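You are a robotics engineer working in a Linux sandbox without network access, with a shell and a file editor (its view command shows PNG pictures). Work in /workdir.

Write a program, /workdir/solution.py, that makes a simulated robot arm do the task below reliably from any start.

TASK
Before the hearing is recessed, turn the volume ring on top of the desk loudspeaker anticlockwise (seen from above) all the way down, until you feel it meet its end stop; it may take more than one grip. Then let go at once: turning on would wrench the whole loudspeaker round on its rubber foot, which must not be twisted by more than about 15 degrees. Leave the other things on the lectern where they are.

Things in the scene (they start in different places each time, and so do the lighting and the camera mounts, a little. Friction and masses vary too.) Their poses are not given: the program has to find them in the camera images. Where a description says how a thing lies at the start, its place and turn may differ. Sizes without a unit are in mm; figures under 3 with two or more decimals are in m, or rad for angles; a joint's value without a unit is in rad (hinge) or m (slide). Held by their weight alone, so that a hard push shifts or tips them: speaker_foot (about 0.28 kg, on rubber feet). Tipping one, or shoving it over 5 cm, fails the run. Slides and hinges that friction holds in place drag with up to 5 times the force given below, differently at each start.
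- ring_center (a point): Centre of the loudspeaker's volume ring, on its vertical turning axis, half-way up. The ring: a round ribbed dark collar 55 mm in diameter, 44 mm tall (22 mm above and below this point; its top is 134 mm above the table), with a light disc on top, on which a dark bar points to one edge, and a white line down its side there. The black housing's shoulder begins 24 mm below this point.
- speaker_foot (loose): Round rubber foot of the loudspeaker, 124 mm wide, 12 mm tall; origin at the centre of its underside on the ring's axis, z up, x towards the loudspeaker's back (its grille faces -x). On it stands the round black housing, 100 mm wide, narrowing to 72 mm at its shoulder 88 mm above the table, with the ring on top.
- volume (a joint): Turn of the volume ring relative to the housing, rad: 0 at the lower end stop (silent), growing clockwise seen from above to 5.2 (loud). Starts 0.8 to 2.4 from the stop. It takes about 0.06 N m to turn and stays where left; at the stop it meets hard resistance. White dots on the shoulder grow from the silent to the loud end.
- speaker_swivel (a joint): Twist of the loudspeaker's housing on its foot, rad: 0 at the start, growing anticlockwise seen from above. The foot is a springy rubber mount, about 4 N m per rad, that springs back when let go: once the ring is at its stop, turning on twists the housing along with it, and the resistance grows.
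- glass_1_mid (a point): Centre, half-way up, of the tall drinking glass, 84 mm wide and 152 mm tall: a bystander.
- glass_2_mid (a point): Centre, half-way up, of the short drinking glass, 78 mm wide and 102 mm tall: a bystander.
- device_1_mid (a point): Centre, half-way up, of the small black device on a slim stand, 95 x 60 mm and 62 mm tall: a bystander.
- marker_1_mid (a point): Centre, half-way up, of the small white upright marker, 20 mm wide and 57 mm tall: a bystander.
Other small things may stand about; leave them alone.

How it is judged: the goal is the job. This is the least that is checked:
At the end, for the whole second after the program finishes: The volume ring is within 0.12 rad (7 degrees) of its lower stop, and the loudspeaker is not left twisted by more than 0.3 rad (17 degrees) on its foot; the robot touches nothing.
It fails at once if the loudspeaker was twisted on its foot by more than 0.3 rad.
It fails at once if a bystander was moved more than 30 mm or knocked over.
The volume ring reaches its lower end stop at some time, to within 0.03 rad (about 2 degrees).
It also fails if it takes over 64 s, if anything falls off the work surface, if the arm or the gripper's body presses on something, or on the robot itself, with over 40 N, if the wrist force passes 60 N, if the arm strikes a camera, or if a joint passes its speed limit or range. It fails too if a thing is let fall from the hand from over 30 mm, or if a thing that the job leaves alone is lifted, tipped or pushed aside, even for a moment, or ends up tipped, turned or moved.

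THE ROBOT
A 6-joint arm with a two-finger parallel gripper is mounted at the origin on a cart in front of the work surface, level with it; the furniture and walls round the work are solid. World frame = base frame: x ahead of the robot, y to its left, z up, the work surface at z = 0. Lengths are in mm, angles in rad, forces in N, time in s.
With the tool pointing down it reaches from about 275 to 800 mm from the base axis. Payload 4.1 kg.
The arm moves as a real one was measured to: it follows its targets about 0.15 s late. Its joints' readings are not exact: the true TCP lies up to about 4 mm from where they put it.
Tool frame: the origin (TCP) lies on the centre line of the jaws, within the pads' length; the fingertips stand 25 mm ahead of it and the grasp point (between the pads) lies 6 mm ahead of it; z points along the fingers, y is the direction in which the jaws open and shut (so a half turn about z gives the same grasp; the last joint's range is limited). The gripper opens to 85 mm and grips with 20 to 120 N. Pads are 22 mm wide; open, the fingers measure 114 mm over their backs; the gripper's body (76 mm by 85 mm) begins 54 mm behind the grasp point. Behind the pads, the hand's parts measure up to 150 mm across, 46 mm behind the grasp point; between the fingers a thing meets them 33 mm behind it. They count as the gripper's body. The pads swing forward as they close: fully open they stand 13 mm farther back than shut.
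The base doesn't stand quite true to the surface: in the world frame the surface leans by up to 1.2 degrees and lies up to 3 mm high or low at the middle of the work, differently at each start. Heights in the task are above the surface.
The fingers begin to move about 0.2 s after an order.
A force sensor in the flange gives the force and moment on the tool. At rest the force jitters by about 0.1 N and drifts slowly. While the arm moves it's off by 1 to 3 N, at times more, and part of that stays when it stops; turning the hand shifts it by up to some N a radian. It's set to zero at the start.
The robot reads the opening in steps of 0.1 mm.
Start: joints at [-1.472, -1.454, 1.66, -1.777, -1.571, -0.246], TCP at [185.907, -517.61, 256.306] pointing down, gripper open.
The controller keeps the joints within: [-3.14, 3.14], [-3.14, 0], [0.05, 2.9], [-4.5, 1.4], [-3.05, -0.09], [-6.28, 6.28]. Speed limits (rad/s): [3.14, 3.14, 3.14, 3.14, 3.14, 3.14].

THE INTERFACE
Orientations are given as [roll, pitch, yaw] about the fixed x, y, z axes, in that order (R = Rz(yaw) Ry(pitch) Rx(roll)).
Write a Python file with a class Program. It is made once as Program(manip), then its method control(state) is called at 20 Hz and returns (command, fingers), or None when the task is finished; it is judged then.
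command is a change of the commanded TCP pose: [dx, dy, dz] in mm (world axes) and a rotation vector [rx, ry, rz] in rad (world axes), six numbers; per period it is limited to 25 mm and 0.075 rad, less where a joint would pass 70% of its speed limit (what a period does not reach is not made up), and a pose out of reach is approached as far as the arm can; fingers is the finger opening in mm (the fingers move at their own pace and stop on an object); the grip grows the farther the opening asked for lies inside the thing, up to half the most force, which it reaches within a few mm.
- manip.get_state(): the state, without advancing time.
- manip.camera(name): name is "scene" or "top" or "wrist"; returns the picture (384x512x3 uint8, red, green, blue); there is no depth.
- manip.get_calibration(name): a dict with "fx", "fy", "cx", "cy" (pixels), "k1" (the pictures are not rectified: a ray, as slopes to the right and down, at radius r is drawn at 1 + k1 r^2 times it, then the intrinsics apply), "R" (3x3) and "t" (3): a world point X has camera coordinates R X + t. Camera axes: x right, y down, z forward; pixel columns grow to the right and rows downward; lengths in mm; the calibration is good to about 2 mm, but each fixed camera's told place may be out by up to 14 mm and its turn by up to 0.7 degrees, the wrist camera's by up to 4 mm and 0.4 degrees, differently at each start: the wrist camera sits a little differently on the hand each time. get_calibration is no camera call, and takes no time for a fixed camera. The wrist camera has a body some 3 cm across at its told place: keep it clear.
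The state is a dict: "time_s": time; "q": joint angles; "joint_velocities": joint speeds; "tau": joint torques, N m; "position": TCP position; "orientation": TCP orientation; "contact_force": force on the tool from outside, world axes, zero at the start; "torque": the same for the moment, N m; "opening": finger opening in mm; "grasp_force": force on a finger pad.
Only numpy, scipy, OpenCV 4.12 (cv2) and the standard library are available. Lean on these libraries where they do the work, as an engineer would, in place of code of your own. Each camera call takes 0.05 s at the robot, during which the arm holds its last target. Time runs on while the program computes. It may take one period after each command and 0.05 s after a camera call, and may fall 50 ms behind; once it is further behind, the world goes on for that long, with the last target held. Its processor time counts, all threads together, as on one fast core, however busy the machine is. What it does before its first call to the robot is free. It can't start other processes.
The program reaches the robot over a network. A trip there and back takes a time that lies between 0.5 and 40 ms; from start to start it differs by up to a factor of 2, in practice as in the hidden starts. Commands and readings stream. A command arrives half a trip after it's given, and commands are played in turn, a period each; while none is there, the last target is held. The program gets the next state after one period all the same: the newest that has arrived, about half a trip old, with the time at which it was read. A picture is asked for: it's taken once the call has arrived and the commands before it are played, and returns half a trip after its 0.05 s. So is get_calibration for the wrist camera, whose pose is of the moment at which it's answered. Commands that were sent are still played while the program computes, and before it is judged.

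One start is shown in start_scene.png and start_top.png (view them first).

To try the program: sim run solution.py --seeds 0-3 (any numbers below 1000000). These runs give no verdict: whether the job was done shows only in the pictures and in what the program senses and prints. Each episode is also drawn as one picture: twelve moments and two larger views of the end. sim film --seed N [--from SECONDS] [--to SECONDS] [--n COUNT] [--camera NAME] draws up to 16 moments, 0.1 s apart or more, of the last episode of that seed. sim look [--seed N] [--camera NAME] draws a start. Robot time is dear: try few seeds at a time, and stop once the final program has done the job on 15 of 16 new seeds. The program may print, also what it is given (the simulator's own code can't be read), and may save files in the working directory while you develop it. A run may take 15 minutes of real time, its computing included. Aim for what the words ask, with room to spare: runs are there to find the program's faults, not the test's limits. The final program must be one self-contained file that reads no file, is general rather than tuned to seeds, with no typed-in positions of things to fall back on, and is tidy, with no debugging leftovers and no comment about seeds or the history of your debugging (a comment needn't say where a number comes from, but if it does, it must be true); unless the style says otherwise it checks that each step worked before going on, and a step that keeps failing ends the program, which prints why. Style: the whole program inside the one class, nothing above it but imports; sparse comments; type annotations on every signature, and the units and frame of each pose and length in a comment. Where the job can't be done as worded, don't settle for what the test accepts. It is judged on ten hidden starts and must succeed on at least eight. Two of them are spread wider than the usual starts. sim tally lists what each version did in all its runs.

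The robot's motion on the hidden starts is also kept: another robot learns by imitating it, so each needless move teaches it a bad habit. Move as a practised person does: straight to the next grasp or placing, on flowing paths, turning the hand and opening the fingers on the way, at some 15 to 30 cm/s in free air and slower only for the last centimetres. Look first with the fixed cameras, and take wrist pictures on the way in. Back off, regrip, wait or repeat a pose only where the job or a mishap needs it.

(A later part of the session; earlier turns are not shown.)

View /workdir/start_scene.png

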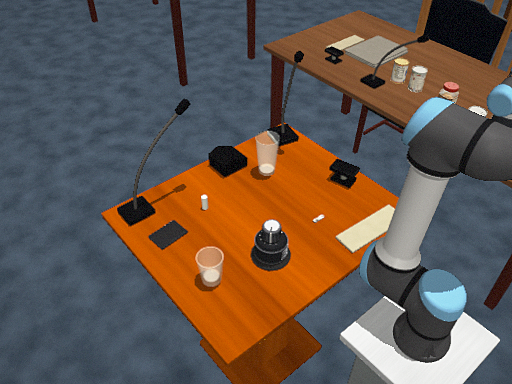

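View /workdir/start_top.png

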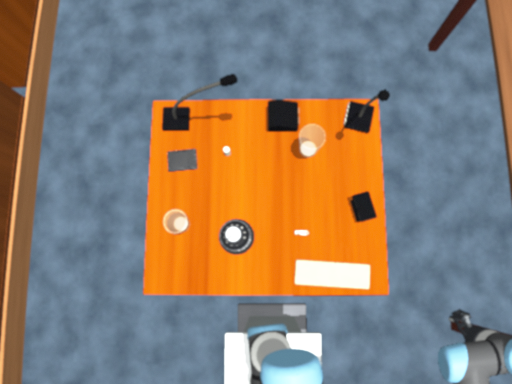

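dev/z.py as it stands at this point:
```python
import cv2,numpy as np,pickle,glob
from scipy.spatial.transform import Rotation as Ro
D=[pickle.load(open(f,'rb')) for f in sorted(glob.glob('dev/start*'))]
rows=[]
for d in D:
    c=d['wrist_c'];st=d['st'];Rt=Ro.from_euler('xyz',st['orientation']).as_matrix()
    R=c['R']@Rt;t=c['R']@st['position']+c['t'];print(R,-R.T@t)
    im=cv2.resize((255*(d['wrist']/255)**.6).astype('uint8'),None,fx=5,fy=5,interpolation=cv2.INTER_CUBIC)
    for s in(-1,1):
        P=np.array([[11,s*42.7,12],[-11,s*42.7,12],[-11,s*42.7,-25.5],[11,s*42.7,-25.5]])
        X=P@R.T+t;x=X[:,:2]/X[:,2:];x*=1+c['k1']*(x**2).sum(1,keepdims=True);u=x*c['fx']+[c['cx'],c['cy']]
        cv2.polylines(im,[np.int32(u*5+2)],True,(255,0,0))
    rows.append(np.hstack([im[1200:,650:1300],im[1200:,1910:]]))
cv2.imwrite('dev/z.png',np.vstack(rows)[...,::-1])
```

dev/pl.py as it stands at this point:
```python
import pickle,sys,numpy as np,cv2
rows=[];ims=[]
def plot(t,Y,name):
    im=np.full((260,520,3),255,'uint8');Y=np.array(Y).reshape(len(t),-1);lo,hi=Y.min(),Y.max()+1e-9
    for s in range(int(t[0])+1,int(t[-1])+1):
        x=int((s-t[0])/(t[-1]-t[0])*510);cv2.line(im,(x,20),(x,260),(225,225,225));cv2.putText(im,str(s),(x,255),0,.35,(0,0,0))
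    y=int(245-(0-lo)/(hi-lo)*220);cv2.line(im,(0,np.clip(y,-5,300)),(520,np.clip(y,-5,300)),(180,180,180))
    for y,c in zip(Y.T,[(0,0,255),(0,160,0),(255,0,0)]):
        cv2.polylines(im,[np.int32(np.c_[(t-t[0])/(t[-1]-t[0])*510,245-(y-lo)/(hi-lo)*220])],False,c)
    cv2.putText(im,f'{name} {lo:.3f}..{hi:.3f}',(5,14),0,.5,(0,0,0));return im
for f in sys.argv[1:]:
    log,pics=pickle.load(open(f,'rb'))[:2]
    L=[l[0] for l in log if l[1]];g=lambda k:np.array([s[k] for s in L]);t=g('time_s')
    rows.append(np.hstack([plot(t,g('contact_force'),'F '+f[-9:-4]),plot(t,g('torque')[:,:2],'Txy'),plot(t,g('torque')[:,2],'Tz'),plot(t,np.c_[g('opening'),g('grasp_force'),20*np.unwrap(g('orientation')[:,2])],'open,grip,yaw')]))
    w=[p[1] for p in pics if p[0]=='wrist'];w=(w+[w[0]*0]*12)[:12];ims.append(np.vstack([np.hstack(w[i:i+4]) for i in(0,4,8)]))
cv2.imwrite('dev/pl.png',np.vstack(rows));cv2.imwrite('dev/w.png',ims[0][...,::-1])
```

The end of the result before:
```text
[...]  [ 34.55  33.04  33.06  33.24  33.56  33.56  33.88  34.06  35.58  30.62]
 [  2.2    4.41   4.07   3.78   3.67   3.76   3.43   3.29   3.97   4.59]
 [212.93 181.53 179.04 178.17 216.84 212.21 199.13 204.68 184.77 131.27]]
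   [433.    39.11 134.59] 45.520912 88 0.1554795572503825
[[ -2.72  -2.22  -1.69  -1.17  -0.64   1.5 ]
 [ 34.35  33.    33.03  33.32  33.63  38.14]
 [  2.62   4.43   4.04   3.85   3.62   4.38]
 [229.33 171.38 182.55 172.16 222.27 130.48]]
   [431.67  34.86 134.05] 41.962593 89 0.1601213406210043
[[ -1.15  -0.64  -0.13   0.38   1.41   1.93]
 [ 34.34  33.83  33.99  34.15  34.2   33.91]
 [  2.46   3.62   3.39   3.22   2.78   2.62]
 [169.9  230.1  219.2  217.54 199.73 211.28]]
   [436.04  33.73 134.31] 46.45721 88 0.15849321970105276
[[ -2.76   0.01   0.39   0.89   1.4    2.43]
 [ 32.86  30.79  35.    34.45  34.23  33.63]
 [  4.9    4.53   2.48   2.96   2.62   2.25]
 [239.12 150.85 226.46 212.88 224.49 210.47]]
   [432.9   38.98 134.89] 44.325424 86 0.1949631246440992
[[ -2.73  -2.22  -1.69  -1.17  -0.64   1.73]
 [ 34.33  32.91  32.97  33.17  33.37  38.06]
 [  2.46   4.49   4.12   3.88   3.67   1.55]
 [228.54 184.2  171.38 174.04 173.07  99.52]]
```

```bash
cd /workdir; cat > solution.py <<'E'
from typing import Any, Generator, Optional

import cv2
import numpy as np
from scipy.ndimage import map_coordinates
from scipy.optimize import least_squares
from scipy.spatial.transform import Rotation, Slerp


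class Program:
    """Turns the loudspeaker's volume ring down until its end stop is felt.

    Lengths are in mm, angles in rad, forces in N, moments in N m, time in s.
    Points are in the world frame unless said otherwise; yaws and bearings are
    about world z, anticlockwise from world x. A camera is a calibration dict.
    Motion steps are generators that yield one TCP command per period.
    """

    PERIOD = 0.05  # s
    ARM_LAG = 0.15  # s
    PICTURE_AGE = 0.05  # s by which a picture precedes the state that follows it
    TRIES = 3

    RING_TOP = 134.0  # mm above the table
    RING_WIDTH = 55.0  # mm
    DISC_RADIUS = 21.3  # mm, the light disc on the ring
    DOT_CIRCLE = 33.5  # mm from the ring's axis
    DOT_DEPTH = 46.0  # mm below the ring's top
    DOT_ANGLES = np.linspace(0.0, 5.2, 11)  # rad clockwise from the silent end
    DOT_WIDTHS = np.linspace(2.15, 4.75, 11)  # mm
    MOST_VOLUME = 2.4  # rad from the stop at the start

    HAND_YAW = 1.2  # rad; puts the wrist camera on the side of the smallest dots
    OPEN, SHUT = 76.0, 45.0  # mm of finger opening
    GRIP_DEPTH = 14.0  # mm, TCP below the ring's top
    CLEARANCE = 90.0  # mm, TCP above the ring's top; clears the tall glass
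    PRESS = 18.0  # N downward, so that the foot does not skid on the table
    FAST_TURN, SLOW_TURN = 0.9, 0.25  # rad/s
    STOP_MOMENT = 0.15  # N m above the ring's drag
    SILENT = 0.1  # rad; a smaller volume reading counts as being at the stop
    UP = np.array([0.0, 0.0, 1.0])

    class Failure(Exception):
        """A step that could not be made to work."""

    def __init__(self, manip: Any) -> None:
        self.manip = manip
        self.state = manip.get_state()
        self.history = [self.state]
        self.position = np.array(self.state["position"], float)  # commanded TCP, mm, world
        self.yaw = float(self.state["orientation"][2])  # commanded, rad, world
        self.fingers = float(self.state["opening"])  # commanded, mm
        self.mount: dict = {}  # wrist camera, mm, tool frame
        self.ring = np.zeros(3)  # centre of the ring's top, mm, world
        self.volume: Optional[float] = None  # rad left to the stop, as last seen
        self.steps = self.run()

    def control(self, state: dict) -> Optional[tuple[np.ndarray, float]]:
        self.remember(state)
        command = next(self.steps, None)
        return None if command is None else (command, self.fingers)

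    def remember(self, state: dict) -> None:
        self.state = state
        if state["time_s"] > self.history[-1]["time_s"]:
            self.history = self.history[-7:] + [state]

    # The job

    def run(self) -> Generator[np.ndarray, None, None]:
        try:
            self.ring = self.find_speaker()
            self.mount = self.calibrate_mount()
            yield from self.reach_ring()
            yield from self.turn_down()
            print("The volume ring is at its lower stop.")
        except self.Failure as failure:
            print(f"Giving up: {failure}.")
            yield from self.release()
        yield from self.rise()

    def reach_ring(self) -> Generator[np.ndarray, None, None]:
        for _ in range(self.TRIES):
            problem = yield from self.approach()
            if problem is None:
                return
            yield from self.rise()
        raise self.Failure(problem)

    def turn_down(self) -> Generator[np.ndarray, None, None]:
        for _ in range(self.TRIES):
            unloaded = self.wrench(self.history[-3:])
            if not (yield from self.grip()):
                problem = "the fingers did not close on the ring"
                yield from self.release()
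                yield from self.rise()
                yield from self.reach_ring()
                continue
            expected = self.volume
            felt, turned = yield from self.turn(unloaded)
            if not (yield from self.release()):
                raise self.Failure("the fingers did not open")
            if felt and expected is not None and abs(turned - expected) < 1.5 * self.SILENT:
                return
            # Touch and sight do not bear each other out, so read the ring again.
            self.volume = None
            self.look()
            if felt and (self.volume is None or turned < 1.5 * self.SILENT):
                return
            if self.volume is not None and self.volume < (self.SILENT if felt else 0.02):
                return
            problem = "the ring did not reach its stop"
        raise self.Failure(problem)

    # Motion

    def step_to(self, position: np.ndarray, yaw: float) -> np.ndarray:
        """The command that takes the TCP to a position (mm, world) and yaw (rad)."""
        command = np.r_[position - self.position, 0.0, 0.0, yaw - self.yaw]
        self.position, self.yaw = position, yaw
        return command

    @staticmethod
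    def ease(share: float) -> float:
        share = min(max(share, 0.0), 1.0)
        return share * share * (3.0 - 2.0 * share)

    def plan_path(self) -> tuple[np.ndarray, np.ndarray]:
        """TCP points (mm, world) curving down on to the ring, and the length to each (mm)."""
        corner = self.ring + self.CLEARANCE * self.UP
        back = self.position - corner
        entry = corner + back * 130.0 / max(np.linalg.norm(back), 130.0)
        u = np.linspace(0.02, 1.0, 50)[:, None]
        bend = (1 - u) ** 2 * entry + 2 * u * (1 - u) * corner + u**2 * (self.ring + 30.0 * self.UP)
        path = np.vstack([self.position, bend, self.ring - self.GRIP_DEPTH * self.UP])
        return path, np.r_[0.0, np.cumsum(np.linalg.norm(np.diff(path, axis=0), axis=1))]

    def approach(self) -> Generator[np.ndarray, None, Optional[str]]:
        """One sweep on to the ring, steered by wrist pictures. Returns what went wrong."""
        path, lengths = self.plan_path()
        planned_ring, start_yaw = self.ring, self.yaw
        turn_length = max(lengths[-1] - 90.0, 1.0)  # mm of path over which the hand turns
        cruise = min(290.0, 0.95 * max(turn_length, 20.0) / max(abs(self.HAND_YAW - start_yaw), 0.1))
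        looks = [100.0, 50.0]  # mm of path left at each picture
        shift = np.zeros(3)  # correction to the path, mm, world
        done, speed, seen = 0.0, 0.0, False  # mm, mm/s
        free_force = self.state["contact_force"][2]
        self.fingers = self.OPEN
        while done < lengths[-1] or np.linalg.norm(self.ring - planned_ring - shift) > 0.3:
            left = lengths[-1] - done
            if looks and left < looks[0]:
                looks.pop(0)
                seen = self.look() or seen
                if not looks and not seen:
                    return "the wrist camera did not see the ring"
            if self.state["contact_force"][2] - free_force > 15.0:
                return "the hand met something on its way to the ring"
            speed = min(speed + 800.0 * self.PERIOD, cruise, 30.0 + 1.7 * left)
            done = min(done + speed * self.PERIOD, lengths[-1])
            shift += np.clip(0.3 * (self.ring - planned_ring - shift), -4.0, 4.0)
            point = np.array([np.interp(done, lengths, axis) for axis in path.T])
            yaw = start_yaw + (self.HAND_YAW - start_yaw) * self.ease(done / turn_length)
            yield self.step_to(point + shift, yaw)
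        if np.linalg.norm(self.state["position"] - self.position) > 15.0:
            return "the arm did not reach the ring"
        return None

    def grip(self) -> Generator[np.ndarray, None, bool]:
        self.fingers = self.SHUT
        for _ in range(30):
            yield np.zeros(6)
            if self.state["grasp_force"] > 25.0:
                return abs(self.state["opening"] - self.RING_WIDTH) < 5.0
        return False

    def turn(self, unloaded: np.ndarray) -> Generator[np.ndarray, None, tuple[bool, float]]:
        """Turns the held ring anticlockwise; `unloaded` is the wrench read before the grip.

        Returns whether the stop was felt, and the angle turned (rad).
        """
        origin, start_yaw = self.position, self.yaw
        slow_from = 0.5 if self.volume is None else self.volume - 0.1
        limit = (self.MOST_VOLUME if self.volume is None else self.volume) + 0.25
        speed, turned, felt = 0.0, 0.0, False
        angles, moments = [], []
        for _ in range(round(15.0 / self.PERIOD)):
            load = self.wrench([self.state]) - unloaded
            turned = self.yaw + self.wrap(self.state["orientation"][2] - self.yaw) - start_yaw
            angles.append(turned)
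            moments.append(-load[5])
            felt = self.feels_stop(np.array(angles), np.array(moments))
            if felt or turned > limit:
                break
            if np.linalg.norm(load[:3]) > 45.0:
                raise self.Failure("the force on the hand grew too large")
            if speed > 0.0 or load[2] > 0.6 * self.PRESS:
                ahead = max(slow_from - (self.yaw - start_yaw), 0.0)
                braking = np.sqrt(self.SLOW_TURN**2 + 5.0 * ahead)
                speed = min(speed + 2.5 * self.PERIOD, self.FAST_TURN, braking)
            position = np.clip(self.position + self.comply(load), origin - 8.0, origin + 8.0)
            yield self.step_to(position, self.yaw + speed * self.PERIOD)
        # The target leads the arm; taking the lead back keeps the housing from winding up.
        self.fingers = self.OPEN
        while self.yaw > start_yaw + turned + 1e-3:
            yield self.step_to(self.position, max(start_yaw + turned, self.yaw - 0.07))
        return felt, turned

    def comply(self, load: np.ndarray) -> np.ndarray:
        """The TCP step (mm, world) that keeps the foot pressed down and sheds side loads."""
        # Side loads are taken from the moments, which drift less than the forces as the hand turns.
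        step = np.array([-0.05 * load[4], 0.05 * load[3], 0.008 * (load[2] - self.PRESS)])
        return np.clip(step, -0.3, 0.3)

    def feels_stop(self, angles: np.ndarray, moments: np.ndarray) -> bool:
        """Whether the resisting moment has just risen clear of the ring's steady drag."""
        steady = (angles > max(0.1, angles[-1] - 0.4)) & (angles < angles[-1] - 0.08)
        drag = np.median(moments[steady]) if steady.sum() >= 3 else 0.33
        return bool(moments[-1] > drag + self.STOP_MOMENT)

    def release(self) -> Generator[np.ndarray, None, bool]:
        self.fingers = self.OPEN
        for _ in range(30):
            if self.state["opening"] > self.RING_WIDTH + 8.0:
                return True
            yield np.zeros(6)
        return False

    def rise(self) -> Generator[np.ndarray, None, None]:
        start = self.position
        height = self.ring[2] + 70.0 - start[2]  # mm
        if height > 1.0:
            for share in np.linspace(0.0, 1.0, 13)[1:]:
                yield self.step_to(start + height * self.ease(share) * self.UP, self.yaw)

    @staticmethod
    def wrench(states: list[dict]) -> np.ndarray:
        """Mean force (N) and moment (N m) on the tool, world axes."""
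        return np.mean([np.r_[s["contact_force"], s["torque"]] for s in states], axis=0)

    @staticmethod
    def wrap(angle: Any) -> Any:
        return (angle + np.pi) % (2.0 * np.pi) - np.pi

    # Vision

    @staticmethod
    def sample(channel: np.ndarray, camera: dict, points: np.ndarray) -> np.ndarray:
        """Picture values at points (mm, in the frame that the camera's R and t map from)."""
        local = points @ np.transpose(camera["R"]) + camera["t"]
        x, y = local[..., 0] / local[..., 2], local[..., 1] / local[..., 2]
        bend = 1.0 + camera["k1"] * np.minimum(x * x + y * y, 1.5)
        pixels = [camera["cy"] + camera["fy"] * y * bend, camera["cx"] + camera["fx"] * x * bend]
        return map_coordinates(channel, pixels, output=np.float32, order=1, mode="nearest")

    @staticmethod
    def extremes(picture: np.ndarray) -> tuple[np.ndarray, np.ndarray]:
        """Lowest channel (high only on white) and highest channel (low only on black)."""
        red, green, blue = cv2.split(picture)
        return cv2.min(cv2.min(red, green), blue), cv2.max(cv2.max(red, green), blue)

    @staticmethod
    def level_grid(centre: np.ndarray, reach: float, pitch: float) -> np.ndarray:
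        """A horizontal square of points; all in mm, world."""
        x, y = np.meshgrid(*[np.arange(-reach, reach + pitch / 2, pitch)] * 2)
        return centre + np.dstack([x, y, np.zeros_like(x)])

    @staticmethod
    def directions(bearings: np.ndarray) -> np.ndarray:
        return np.stack([np.cos(bearings), np.sin(bearings), np.zeros_like(bearings)], axis=-1)

    def search_disc(self, picture: np.ndarray, camera: dict, grid: np.ndarray,
                    inner: float, outer: float) -> Optional[np.ndarray]:
        """The grid point (mm, world) that is light at radius `inner` and dark at `outer` (mm)."""
        light, dark = (self.sample(channel, camera, grid) for channel in self.extremes(picture))
        pitch = grid[0, 1, 0] - grid[0, 0, 0]
        votes = []
        for way in self.directions(np.arange(24) * np.pi / 12)[:, :2] / pitch:
            inside = np.roll(light, np.rint(way * inner).astype(int), (0, 1))
            outside = np.roll(dark, np.rint(way * outer).astype(int), (0, 1))
            votes.append(np.clip((inside - outside) / 50.0, 0.0, 1.0))
        score = cv2.GaussianBlur(np.mean(votes, axis=0), (0, 0), 1.0)
        return grid[np.unravel_index(score.argmax(), score.shape)] if score.max() > 0.45 else None

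    def find_speaker(self) -> np.ndarray:
        """Rough centre of the ring's top (mm, world), sought over the arm's reach ahead."""
        grid = self.level_grid(np.array([550.0, 0.0, self.RING_TOP]), 450.0, 3.0)
        for _ in range(self.TRIES):
            picture, camera = self.manip.camera("top"), self.manip.get_calibration("top")
            ring = self.search_disc(picture, camera, grid, 14.0, 33.0)
            if ring is not None:
                return ring
        raise self.Failure("the top camera did not see the loudspeaker")

    def calibrate_mount(self) -> dict:
        """The wrist camera in the tool frame, its place corrected by where it sees the open pads."""
        picture, told = self.manip.camera("wrist"), self.manip.get_calibration("wrist")
        hand = Rotation.from_euler("xyz", self.state["orientation"]).as_matrix()
        mount = dict(told, R=told["R"] @ hand, t=told["R"] @ self.state["position"] + told["t"])
        half = self.state["opening"] / 2.0
        outline = []  # points on the dark pads' edges (mm) and the way out of the pad, tool frame
        for side in (-1.0, 1.0):
            outline += [(x, side * half, 11.2, 0, -side, 0) for x in np.linspace(-8, 8, 8)]
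            outline += [(-10.8, side * half, z, 0, -side, 0) for z in np.linspace(-8, 7, 8)]
            outline += [(10.8, side * (half + 1.7), z, 0, side, 0) for z in np.linspace(-20, 7, 8)]
            outline += [(9.2, side * (half + y), 11.2, 1, 0, 0) for y in np.linspace(0.3, 1.2, 4)]
        edges, outward = np.hsplit(np.array(outline), 2)
        shade = np.minimum(self.extremes(picture)[1], 110).astype(np.float32)
        shade = cv2.GaussianBlur(shade, (0, 0), 1.2)
        offset = np.zeros(3)  # true minus told place of the camera, mm, tool frame
        for reach, count in ((4.8, 13), (0.8, 9)):
            axes = np.meshgrid(*[np.linspace(-reach, reach, count)] * 3)
            offsets = offset + np.stack(axes, axis=-1).reshape(-1, 1, 3)
            contrast = (self.sample(shade, mount, edges + 0.4 * outward - offsets)
                        - self.sample(shade, mount, edges - 0.4 * outward - offsets)).mean(axis=1)
            offset = offsets[contrast.argmax(), 0]
        if contrast.max() < 10.0:
            print("The pads were not seen clearly; using the wrist calibration as told.")
            return mount
        return dict(mount, t=mount["t"] - mount["R"] @ offset)

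    def look(self) -> bool:
        """Updates the ring's place and volume from a wrist picture; says whether it was seen."""
        picture = self.manip.camera("wrist")
        self.remember(self.manip.get_state())
        camera = self.wrist_camera(self.state["time_s"] - self.PICTURE_AGE)
        ring = self.fit_disc(picture, camera)
        if ring is None:
            return False
        self.ring = ring
        pointer, silent_end = self.read_pointer(picture, camera), self.read_dots(picture, camera)
        if pointer is not None and silent_end is not None:
            volume = self.wrap(silent_end - pointer)
            if volume > -self.SILENT:
                self.volume = volume
        return True

    def wrist_camera(self, time: float) -> dict:
        """The wrist camera in the world frame at a recent time (s)."""
        times = [s["time_s"] for s in self.history]
        time = float(np.clip(time, times[0], times[-1]))
        positions = np.transpose([s["position"] for s in self.history])
        position = np.array([np.interp(time, times, axis) for axis in positions])
        hand = Slerp(times, Rotation.from_euler("xyz", [s["orientation"] for s in self.history]))
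        turn = self.mount["R"] @ hand(time).as_matrix().T
        return dict(self.mount, R=turn, t=self.mount["t"] - turn @ position)

    def fit_disc(self, picture: np.ndarray, camera: dict) -> Optional[np.ndarray]:
        """Centre of the light disc (mm, world); its apparent size gives the height."""
        centre = self.search_disc(picture, camera, self.level_grid(self.ring, 75.0, 1.25), 18.0, 24.5)
        if centre is None:
            return None
        light, dark = self.extremes(picture)
        eye = -camera["R"].T @ camera["t"]
        spokes = self.directions(np.linspace(0.0, 2.0 * np.pi, 90, endpoint=False))[:, None]

        def misses(guess: np.ndarray, rays: np.ndarray) -> np.ndarray:
            rim = eye + rays * (guess[2] - eye[2]) / rays[:, 2:]
            return np.linalg.norm(rim - guess, axis=1) - self.DISC_RADIUS

        for band in (4.0, 1.5):  # mm searched on either side of the rim
            points = centre + spokes * (self.DISC_RADIUS + np.arange(-band, band, 0.1))[:, None]
            drop = (self.sample(light, camera, points - 0.4 * spokes)
                    - self.sample(dark, camera, points + 0.4 * spokes))
            edge = points[np.arange(len(points)), drop.argmax(axis=1)][drop.max(axis=1) > 10.0]
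            if len(edge) < 50:
                return None
            fit = least_squares(misses, centre, loss="cauchy", f_scale=0.25, args=(edge - eye,),
                                max_nfev=25, xtol=1e-5)
            centre = fit.x
        sound = np.sum(np.abs(fit.fun) < 0.7) >= 55 and abs(centre[2] - self.RING_TOP) < 20.0
        return centre if sound else None

    def read_pointer(self, picture: np.ndarray, camera: dict) -> Optional[float]:
        """Bearing (rad, world) of the dark bar on the disc."""
        bearings = np.linspace(-np.pi, np.pi, 360, endpoint=False)
        points = self.ring + self.directions(bearings)[:, None] * np.linspace(11.0, 19.0, 9)[:, None]
        shade = self.sample(picture[..., 1], camera, points).mean(axis=1)
        if shade.min() > 0.65 * np.median(shade):
            return None
        darkest = bearings[shade.argmin()]
        apart = self.wrap(bearings - darkest)
        weights = np.maximum(shade.min() + 50.0 - shade, 0.0) * (np.abs(apart) < 0.35)
        return darkest + np.average(apart, weights=weights)

    def read_dots(self, picture: np.ndarray, camera: dict) -> Optional[float]:
        """Bearing (rad, world) of the silent end of the dotted scale on the shoulder."""
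        reach, pitch = 42.0, 0.3  # mm
        grid = self.level_grid(self.ring - self.DOT_DEPTH * self.UP, reach, pitch)
        shoulder = self.sample(self.extremes(picture)[0], camera, grid)
        spots = cv2.morphologyEx(shoulder, cv2.MORPH_TOPHAT, np.ones((23, 23), np.uint8))
        count, labels, boxes, centres = cv2.connectedComponentsWithStats((spots > 55).astype(np.uint8))
        dots = []  # bearing (rad) and width (mm)
        for label in range(1, count):
            x, y = centres[label] * pitch - reach
            width, height, area = boxes[label, 2:]
            if abs(np.hypot(x, y) - self.DOT_CIRCLE) < 2.0 and 15 < area < 300 and 0.7 < width / height < 1.4:
                values = spots[labels == label]
                core = np.sum(values > 0.5 * np.percentile(values, 85))
                dots.append((np.arctan2(y, x), 2.0 * pitch * np.sqrt(core / np.pi)))
        if len(dots) < 3:
            return None
        bearings, widths = np.transpose(dots)
        ends = np.arange(-np.pi, np.pi, 0.01)
        scales = ends[:, None] - self.DOT_ANGLES
        in_place = np.exp(-0.5 * (self.wrap(scales[..., None] - bearings) / 0.05) ** 2)
        in_size = np.exp(-0.5 * ((self.DOT_WIDTHS[:, None] - widths) / 0.3) ** 2)
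        # The ring hides the far dots; only one missing on the camera's side counts against a fit.
        eye = -camera["R"].T @ camera["t"] - self.ring
        exposed = np.abs(self.wrap(scales - np.arctan2(eye[1], eye[0]))) < 1.3
        missing = exposed * (1.0 - in_place.max(axis=2))
        score = ((in_place * (0.5 + 0.5 * in_size)).max(axis=2) - missing).sum(axis=1)
        return float(ends[score.argmax()]) if score.max() > 2.0 else None
E
cat > dev/wrap.py <<'E'

import pickle as _pk, time as _tm
_Base = Program
class Program(_Base):
    def __init__(s, m):
        s.log=[];s.pics=[];s.ph='';super().__init__(m);np.set_printoptions(precision=2,suppress=True)
    def search_disc(s,p,c,g,i,o):
        r=super().search_disc(p,c,g,i,o)
        if i==14:s.pics.append(('top',p,c));print('top',r)
        return r
    def calibrate_mount(s):
        m=super().calibrate_mount();print('mount',-m['R'].T@m['t']-[73.67,-20.71,-119.02]);return m
    def fit_disc(s,p,c):
        s.pics.append(('wrist',p,c,list(s.history),s.mount,s.ring));return super().fit_disc(p,c)
    def look(s):
        t=_tm.process_time();r=super().look();print('look t=%.2f'%s.state['time_s'],r,s.ring,s.volume and round(s.volume,3),'cpu %.3f'%(_tm.process_time()-t));return r
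    def grip(s):
        s.ph='grip';return (yield from super().grip())
    def turn(s,u):
        p=s.position;n=len(s.log);r=yield from super().turn(u);s.n=n;s.u=u
        print('turn felt %s %.3f expected'%r,s.volume and round(s.volume,3),'moved',s.position-p);return r
    def run(s):
        yield from super().run()
        W=np.array([s.wrench([l[0]])-s.u for l in s.log[s.n:]])
        print('end t=%.2f  drag %.2f peakTz %.2f peakFz %.1f'%(s.state['time_s'],-np.median(W[:,5]),-W[:,5].min(),W[:,2].max()))
        for i in range(6):yield np.zeros(6)
        r=s.ring;a=s.read_dots(*s.pics[2][1:3]);s.volume=None;s.look();b=s.read_dots(*s.pics[-1][1:3])
        print('FINAL vol',s.volume and round(s.volume,3),'shift',s.ring-r,'housing',a and round(a,2),a and b and round(s.wrap(b-a),2))
    def control(s,st):
        r=super().control(st);s.log.append((st,s.ph,s.position.copy(),s.yaw))
        if r is None:
            k=int(_tm.time()*1000);print(k);_pk.dump((s.log,s.pics),open(f'/workdir/dev/r_{k}.pkl','wb'))
        return r
E
cat > dev/t.py <<'E'
import sys;sys.path.insert(0,'.')
import pickle,glob,cv2,numpy as np
src=open('solution.py').read().replace("        return grid[np.unravel","        self.sc=score\n        return grid[np.unravel");exec(src)
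P=Program.__new__(Program);D=[pickle.load(open(f,'rb')) for f in sorted(glob.glob('dev/start*'))]
g=P.level_grid(np.array([550.,0,134]),450,3)
for im in [d['top'] for d in D]+[cv2.imread(f'pics/look_{i}.png')[...,::-1].copy() for i in range(7,19)]:
    r=P.search_disc(im,D[0]['top_c'],g,14,33);print(r,P.sc.max(),P.sc[np.linalg.norm(g-r,axis=2)>50].max())
E
python3 dev/t.py && cat solution.py dev/wrap.py > dbg.py && sim run dbg.py --seeds 0-2 && python3 dev/pl.py dev/r_*
```

View /workdir/dev/pl.png

```text
[442.  42. 134.] 0.9997426 0.7721397
[670. 135. 134.] 0.9923024 0.8185346
[ 508. -159.  134.] 0.9961608 0.6989131
[ 535. -102.  134.] 0.99745697 0.93738586
[505.  18. 134.] 0.9993805 0.80781263
[619. -36. 134.] 0.9931601 0.8369531
[505. -48. 134.] 0.9994771 0.6699233
[568. 129. 134.] 0.99936444 0.7299403
[442.  48. 134.] 0.99895877 0.7996539
[484. -93. 134.] 0.99917036 0.7191505
[541.  36. 134.] 0.9904307 0.77190894
[457. -51. 134.] 0.9996331 0.7744591
[445. 207. 134.] 0.99856144 0.8180355
[613. 144. 134.] 0.9961468 0.6510622
[667.  27. 134.] 0.98636186 0.83377874
seed 0: ran (10.6 s)
  peaks (forces smoothed over 0.04 s; joint_speed as a share of its limit): {'wrist_N': 18.69, 'joint_speed': 0.32}
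  printed:
    top [ 529. -147.  134.]
    mount [ 2.   -1.01  2.4 ]
    look t=2.77 True [ 527.88 -151.92  134.6 ] 2.105 cpu 0.039
    look t=3.18 True [ 527.64 -151.66  135.01] 2.132 cpu 0.038
    turn felt True 2.213 expected 2.132 moved [-0.2   1.79 -1.34]
    The volume ring is at its lower stop.
    end t=8.93  drag 0.28 peakTz 0.57 peakFz 19.5
    look t=9.30 True [ 528.15 -151.68  136.38] 0.009 cpu 0.032
    FINAL vol 0.009 shift [ 0.51 -0.02  1.37] housing 2.05 0.02
    1799216244451
seed 1: ran (9.95 s)
  peaks (forces smoothed over 0.04 s; joint_speed as a share of its limit): {'wrist_N': 17.31, 'joint_speed': 0.28}
  printed:
    top [637. 135. 134.]
    mount [1.39 2.8  2.  ]
    look t=3.03 True [655.57 120.38 131.97] 1.315 cpu 0.036
    look t=3.39 True [653.98 119.24 133.73] 1.321 cpu 0.038
    turn felt True 1.377 expected 1.321 moved [-1.91  0.18 -1.82]
    The volume ring is at its lower stop.
    end t=8.29  drag 0.16 peakTz 0.44 peakFz 17.6
    look t=8.65 True [654.52 118.87 133.25] 0.015 cpu 0.035
    FINAL vol 0.015 shift [ 0.54 -0.37 -0.49] housing 2.83 0.0
    1799216241840
seed 2: ran (9.96 s, 0.05 s of it while the program computed)
  peaks (forces smoothed over 0.04 s; joint_speed as a share of its limit): {'wrist_N': 18.71, 'joint_speed': 0.29}
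  printed:
    top [442.  42. 134.]
    mount [ 2.8  -0.19  1.19]
    look t=2.89 True [436.13  38.53 134.82] 2.801 cpu 0.041
    look t=3.25 True [434.75  36.42 132.9 ] 1.771 cpu 0.033
    turn felt True 1.851 expected 1.771 moved [-1.08  1.34 -0.97]
    The volume ring is at its lower stop.
    end t=8.30  drag 0.18 peakTz 0.41 peakFz 18.9
    look t=8.66 True [435.07  37.08 133.98] -0.006 cpu 0.041
    FINAL vol -0.006 shift [0.32 0.66 1.07] housing 2.45 0.02
    1799216245924
seed 0 drawn, picture: /workdir/pics/film_9_0.png
seed 1 drawn, picture: /workdir/pics/film_9_1.png
seed 2 drawn, picture: /workdir/pics/film_9_2.png
3 run
```

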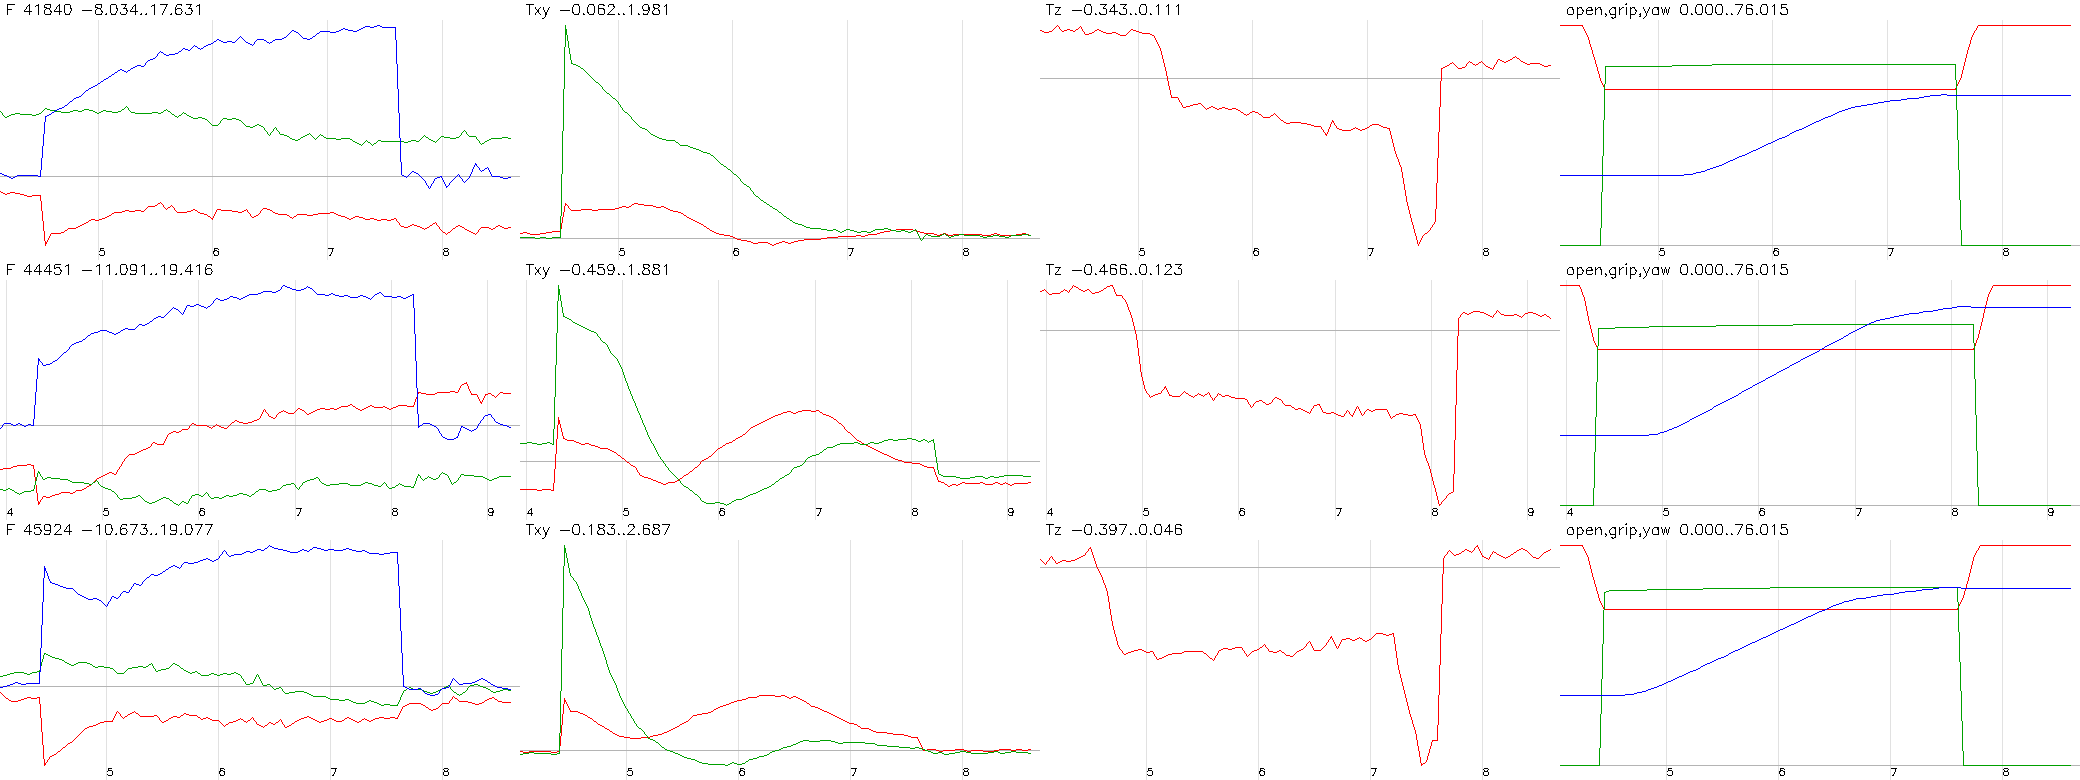

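```bash
cd /workdir; cat > dev/m.py <<'E'
import sys,pickle,numpy as np,cv2
src=open('dev/pl.py').read();exec(src[:src.index('for f in sys')])
for f in sys.argv[1:]:
    log,pics=pickle.load(open(f,'rb'));L=[l[0] for l in log][:100];t=np.array([s['time_s'] for s in L]);p=np.array([s['position'] for s in L])
    t,i=np.unique(t,return_index=True);p=p[i];v=np.diff(p,axis=0)/np.diff(t)[:,None]
    rows.append(np.hstack([cv2.resize(plot(t[1:],np.c_[np.linalg.norm(v,axis=1),v[:,2]],'v'),(512,384))]+[q[1][...,::-1] for q in (pics[1],pics[2],pics[-1])]))
cv2.imwrite('dev/z.png',np.vstack(rows))
E
python3 dev/m.py dev/r_*
```

View /workdir/dev/z.png

View /workdir/pics/film_9_1.png

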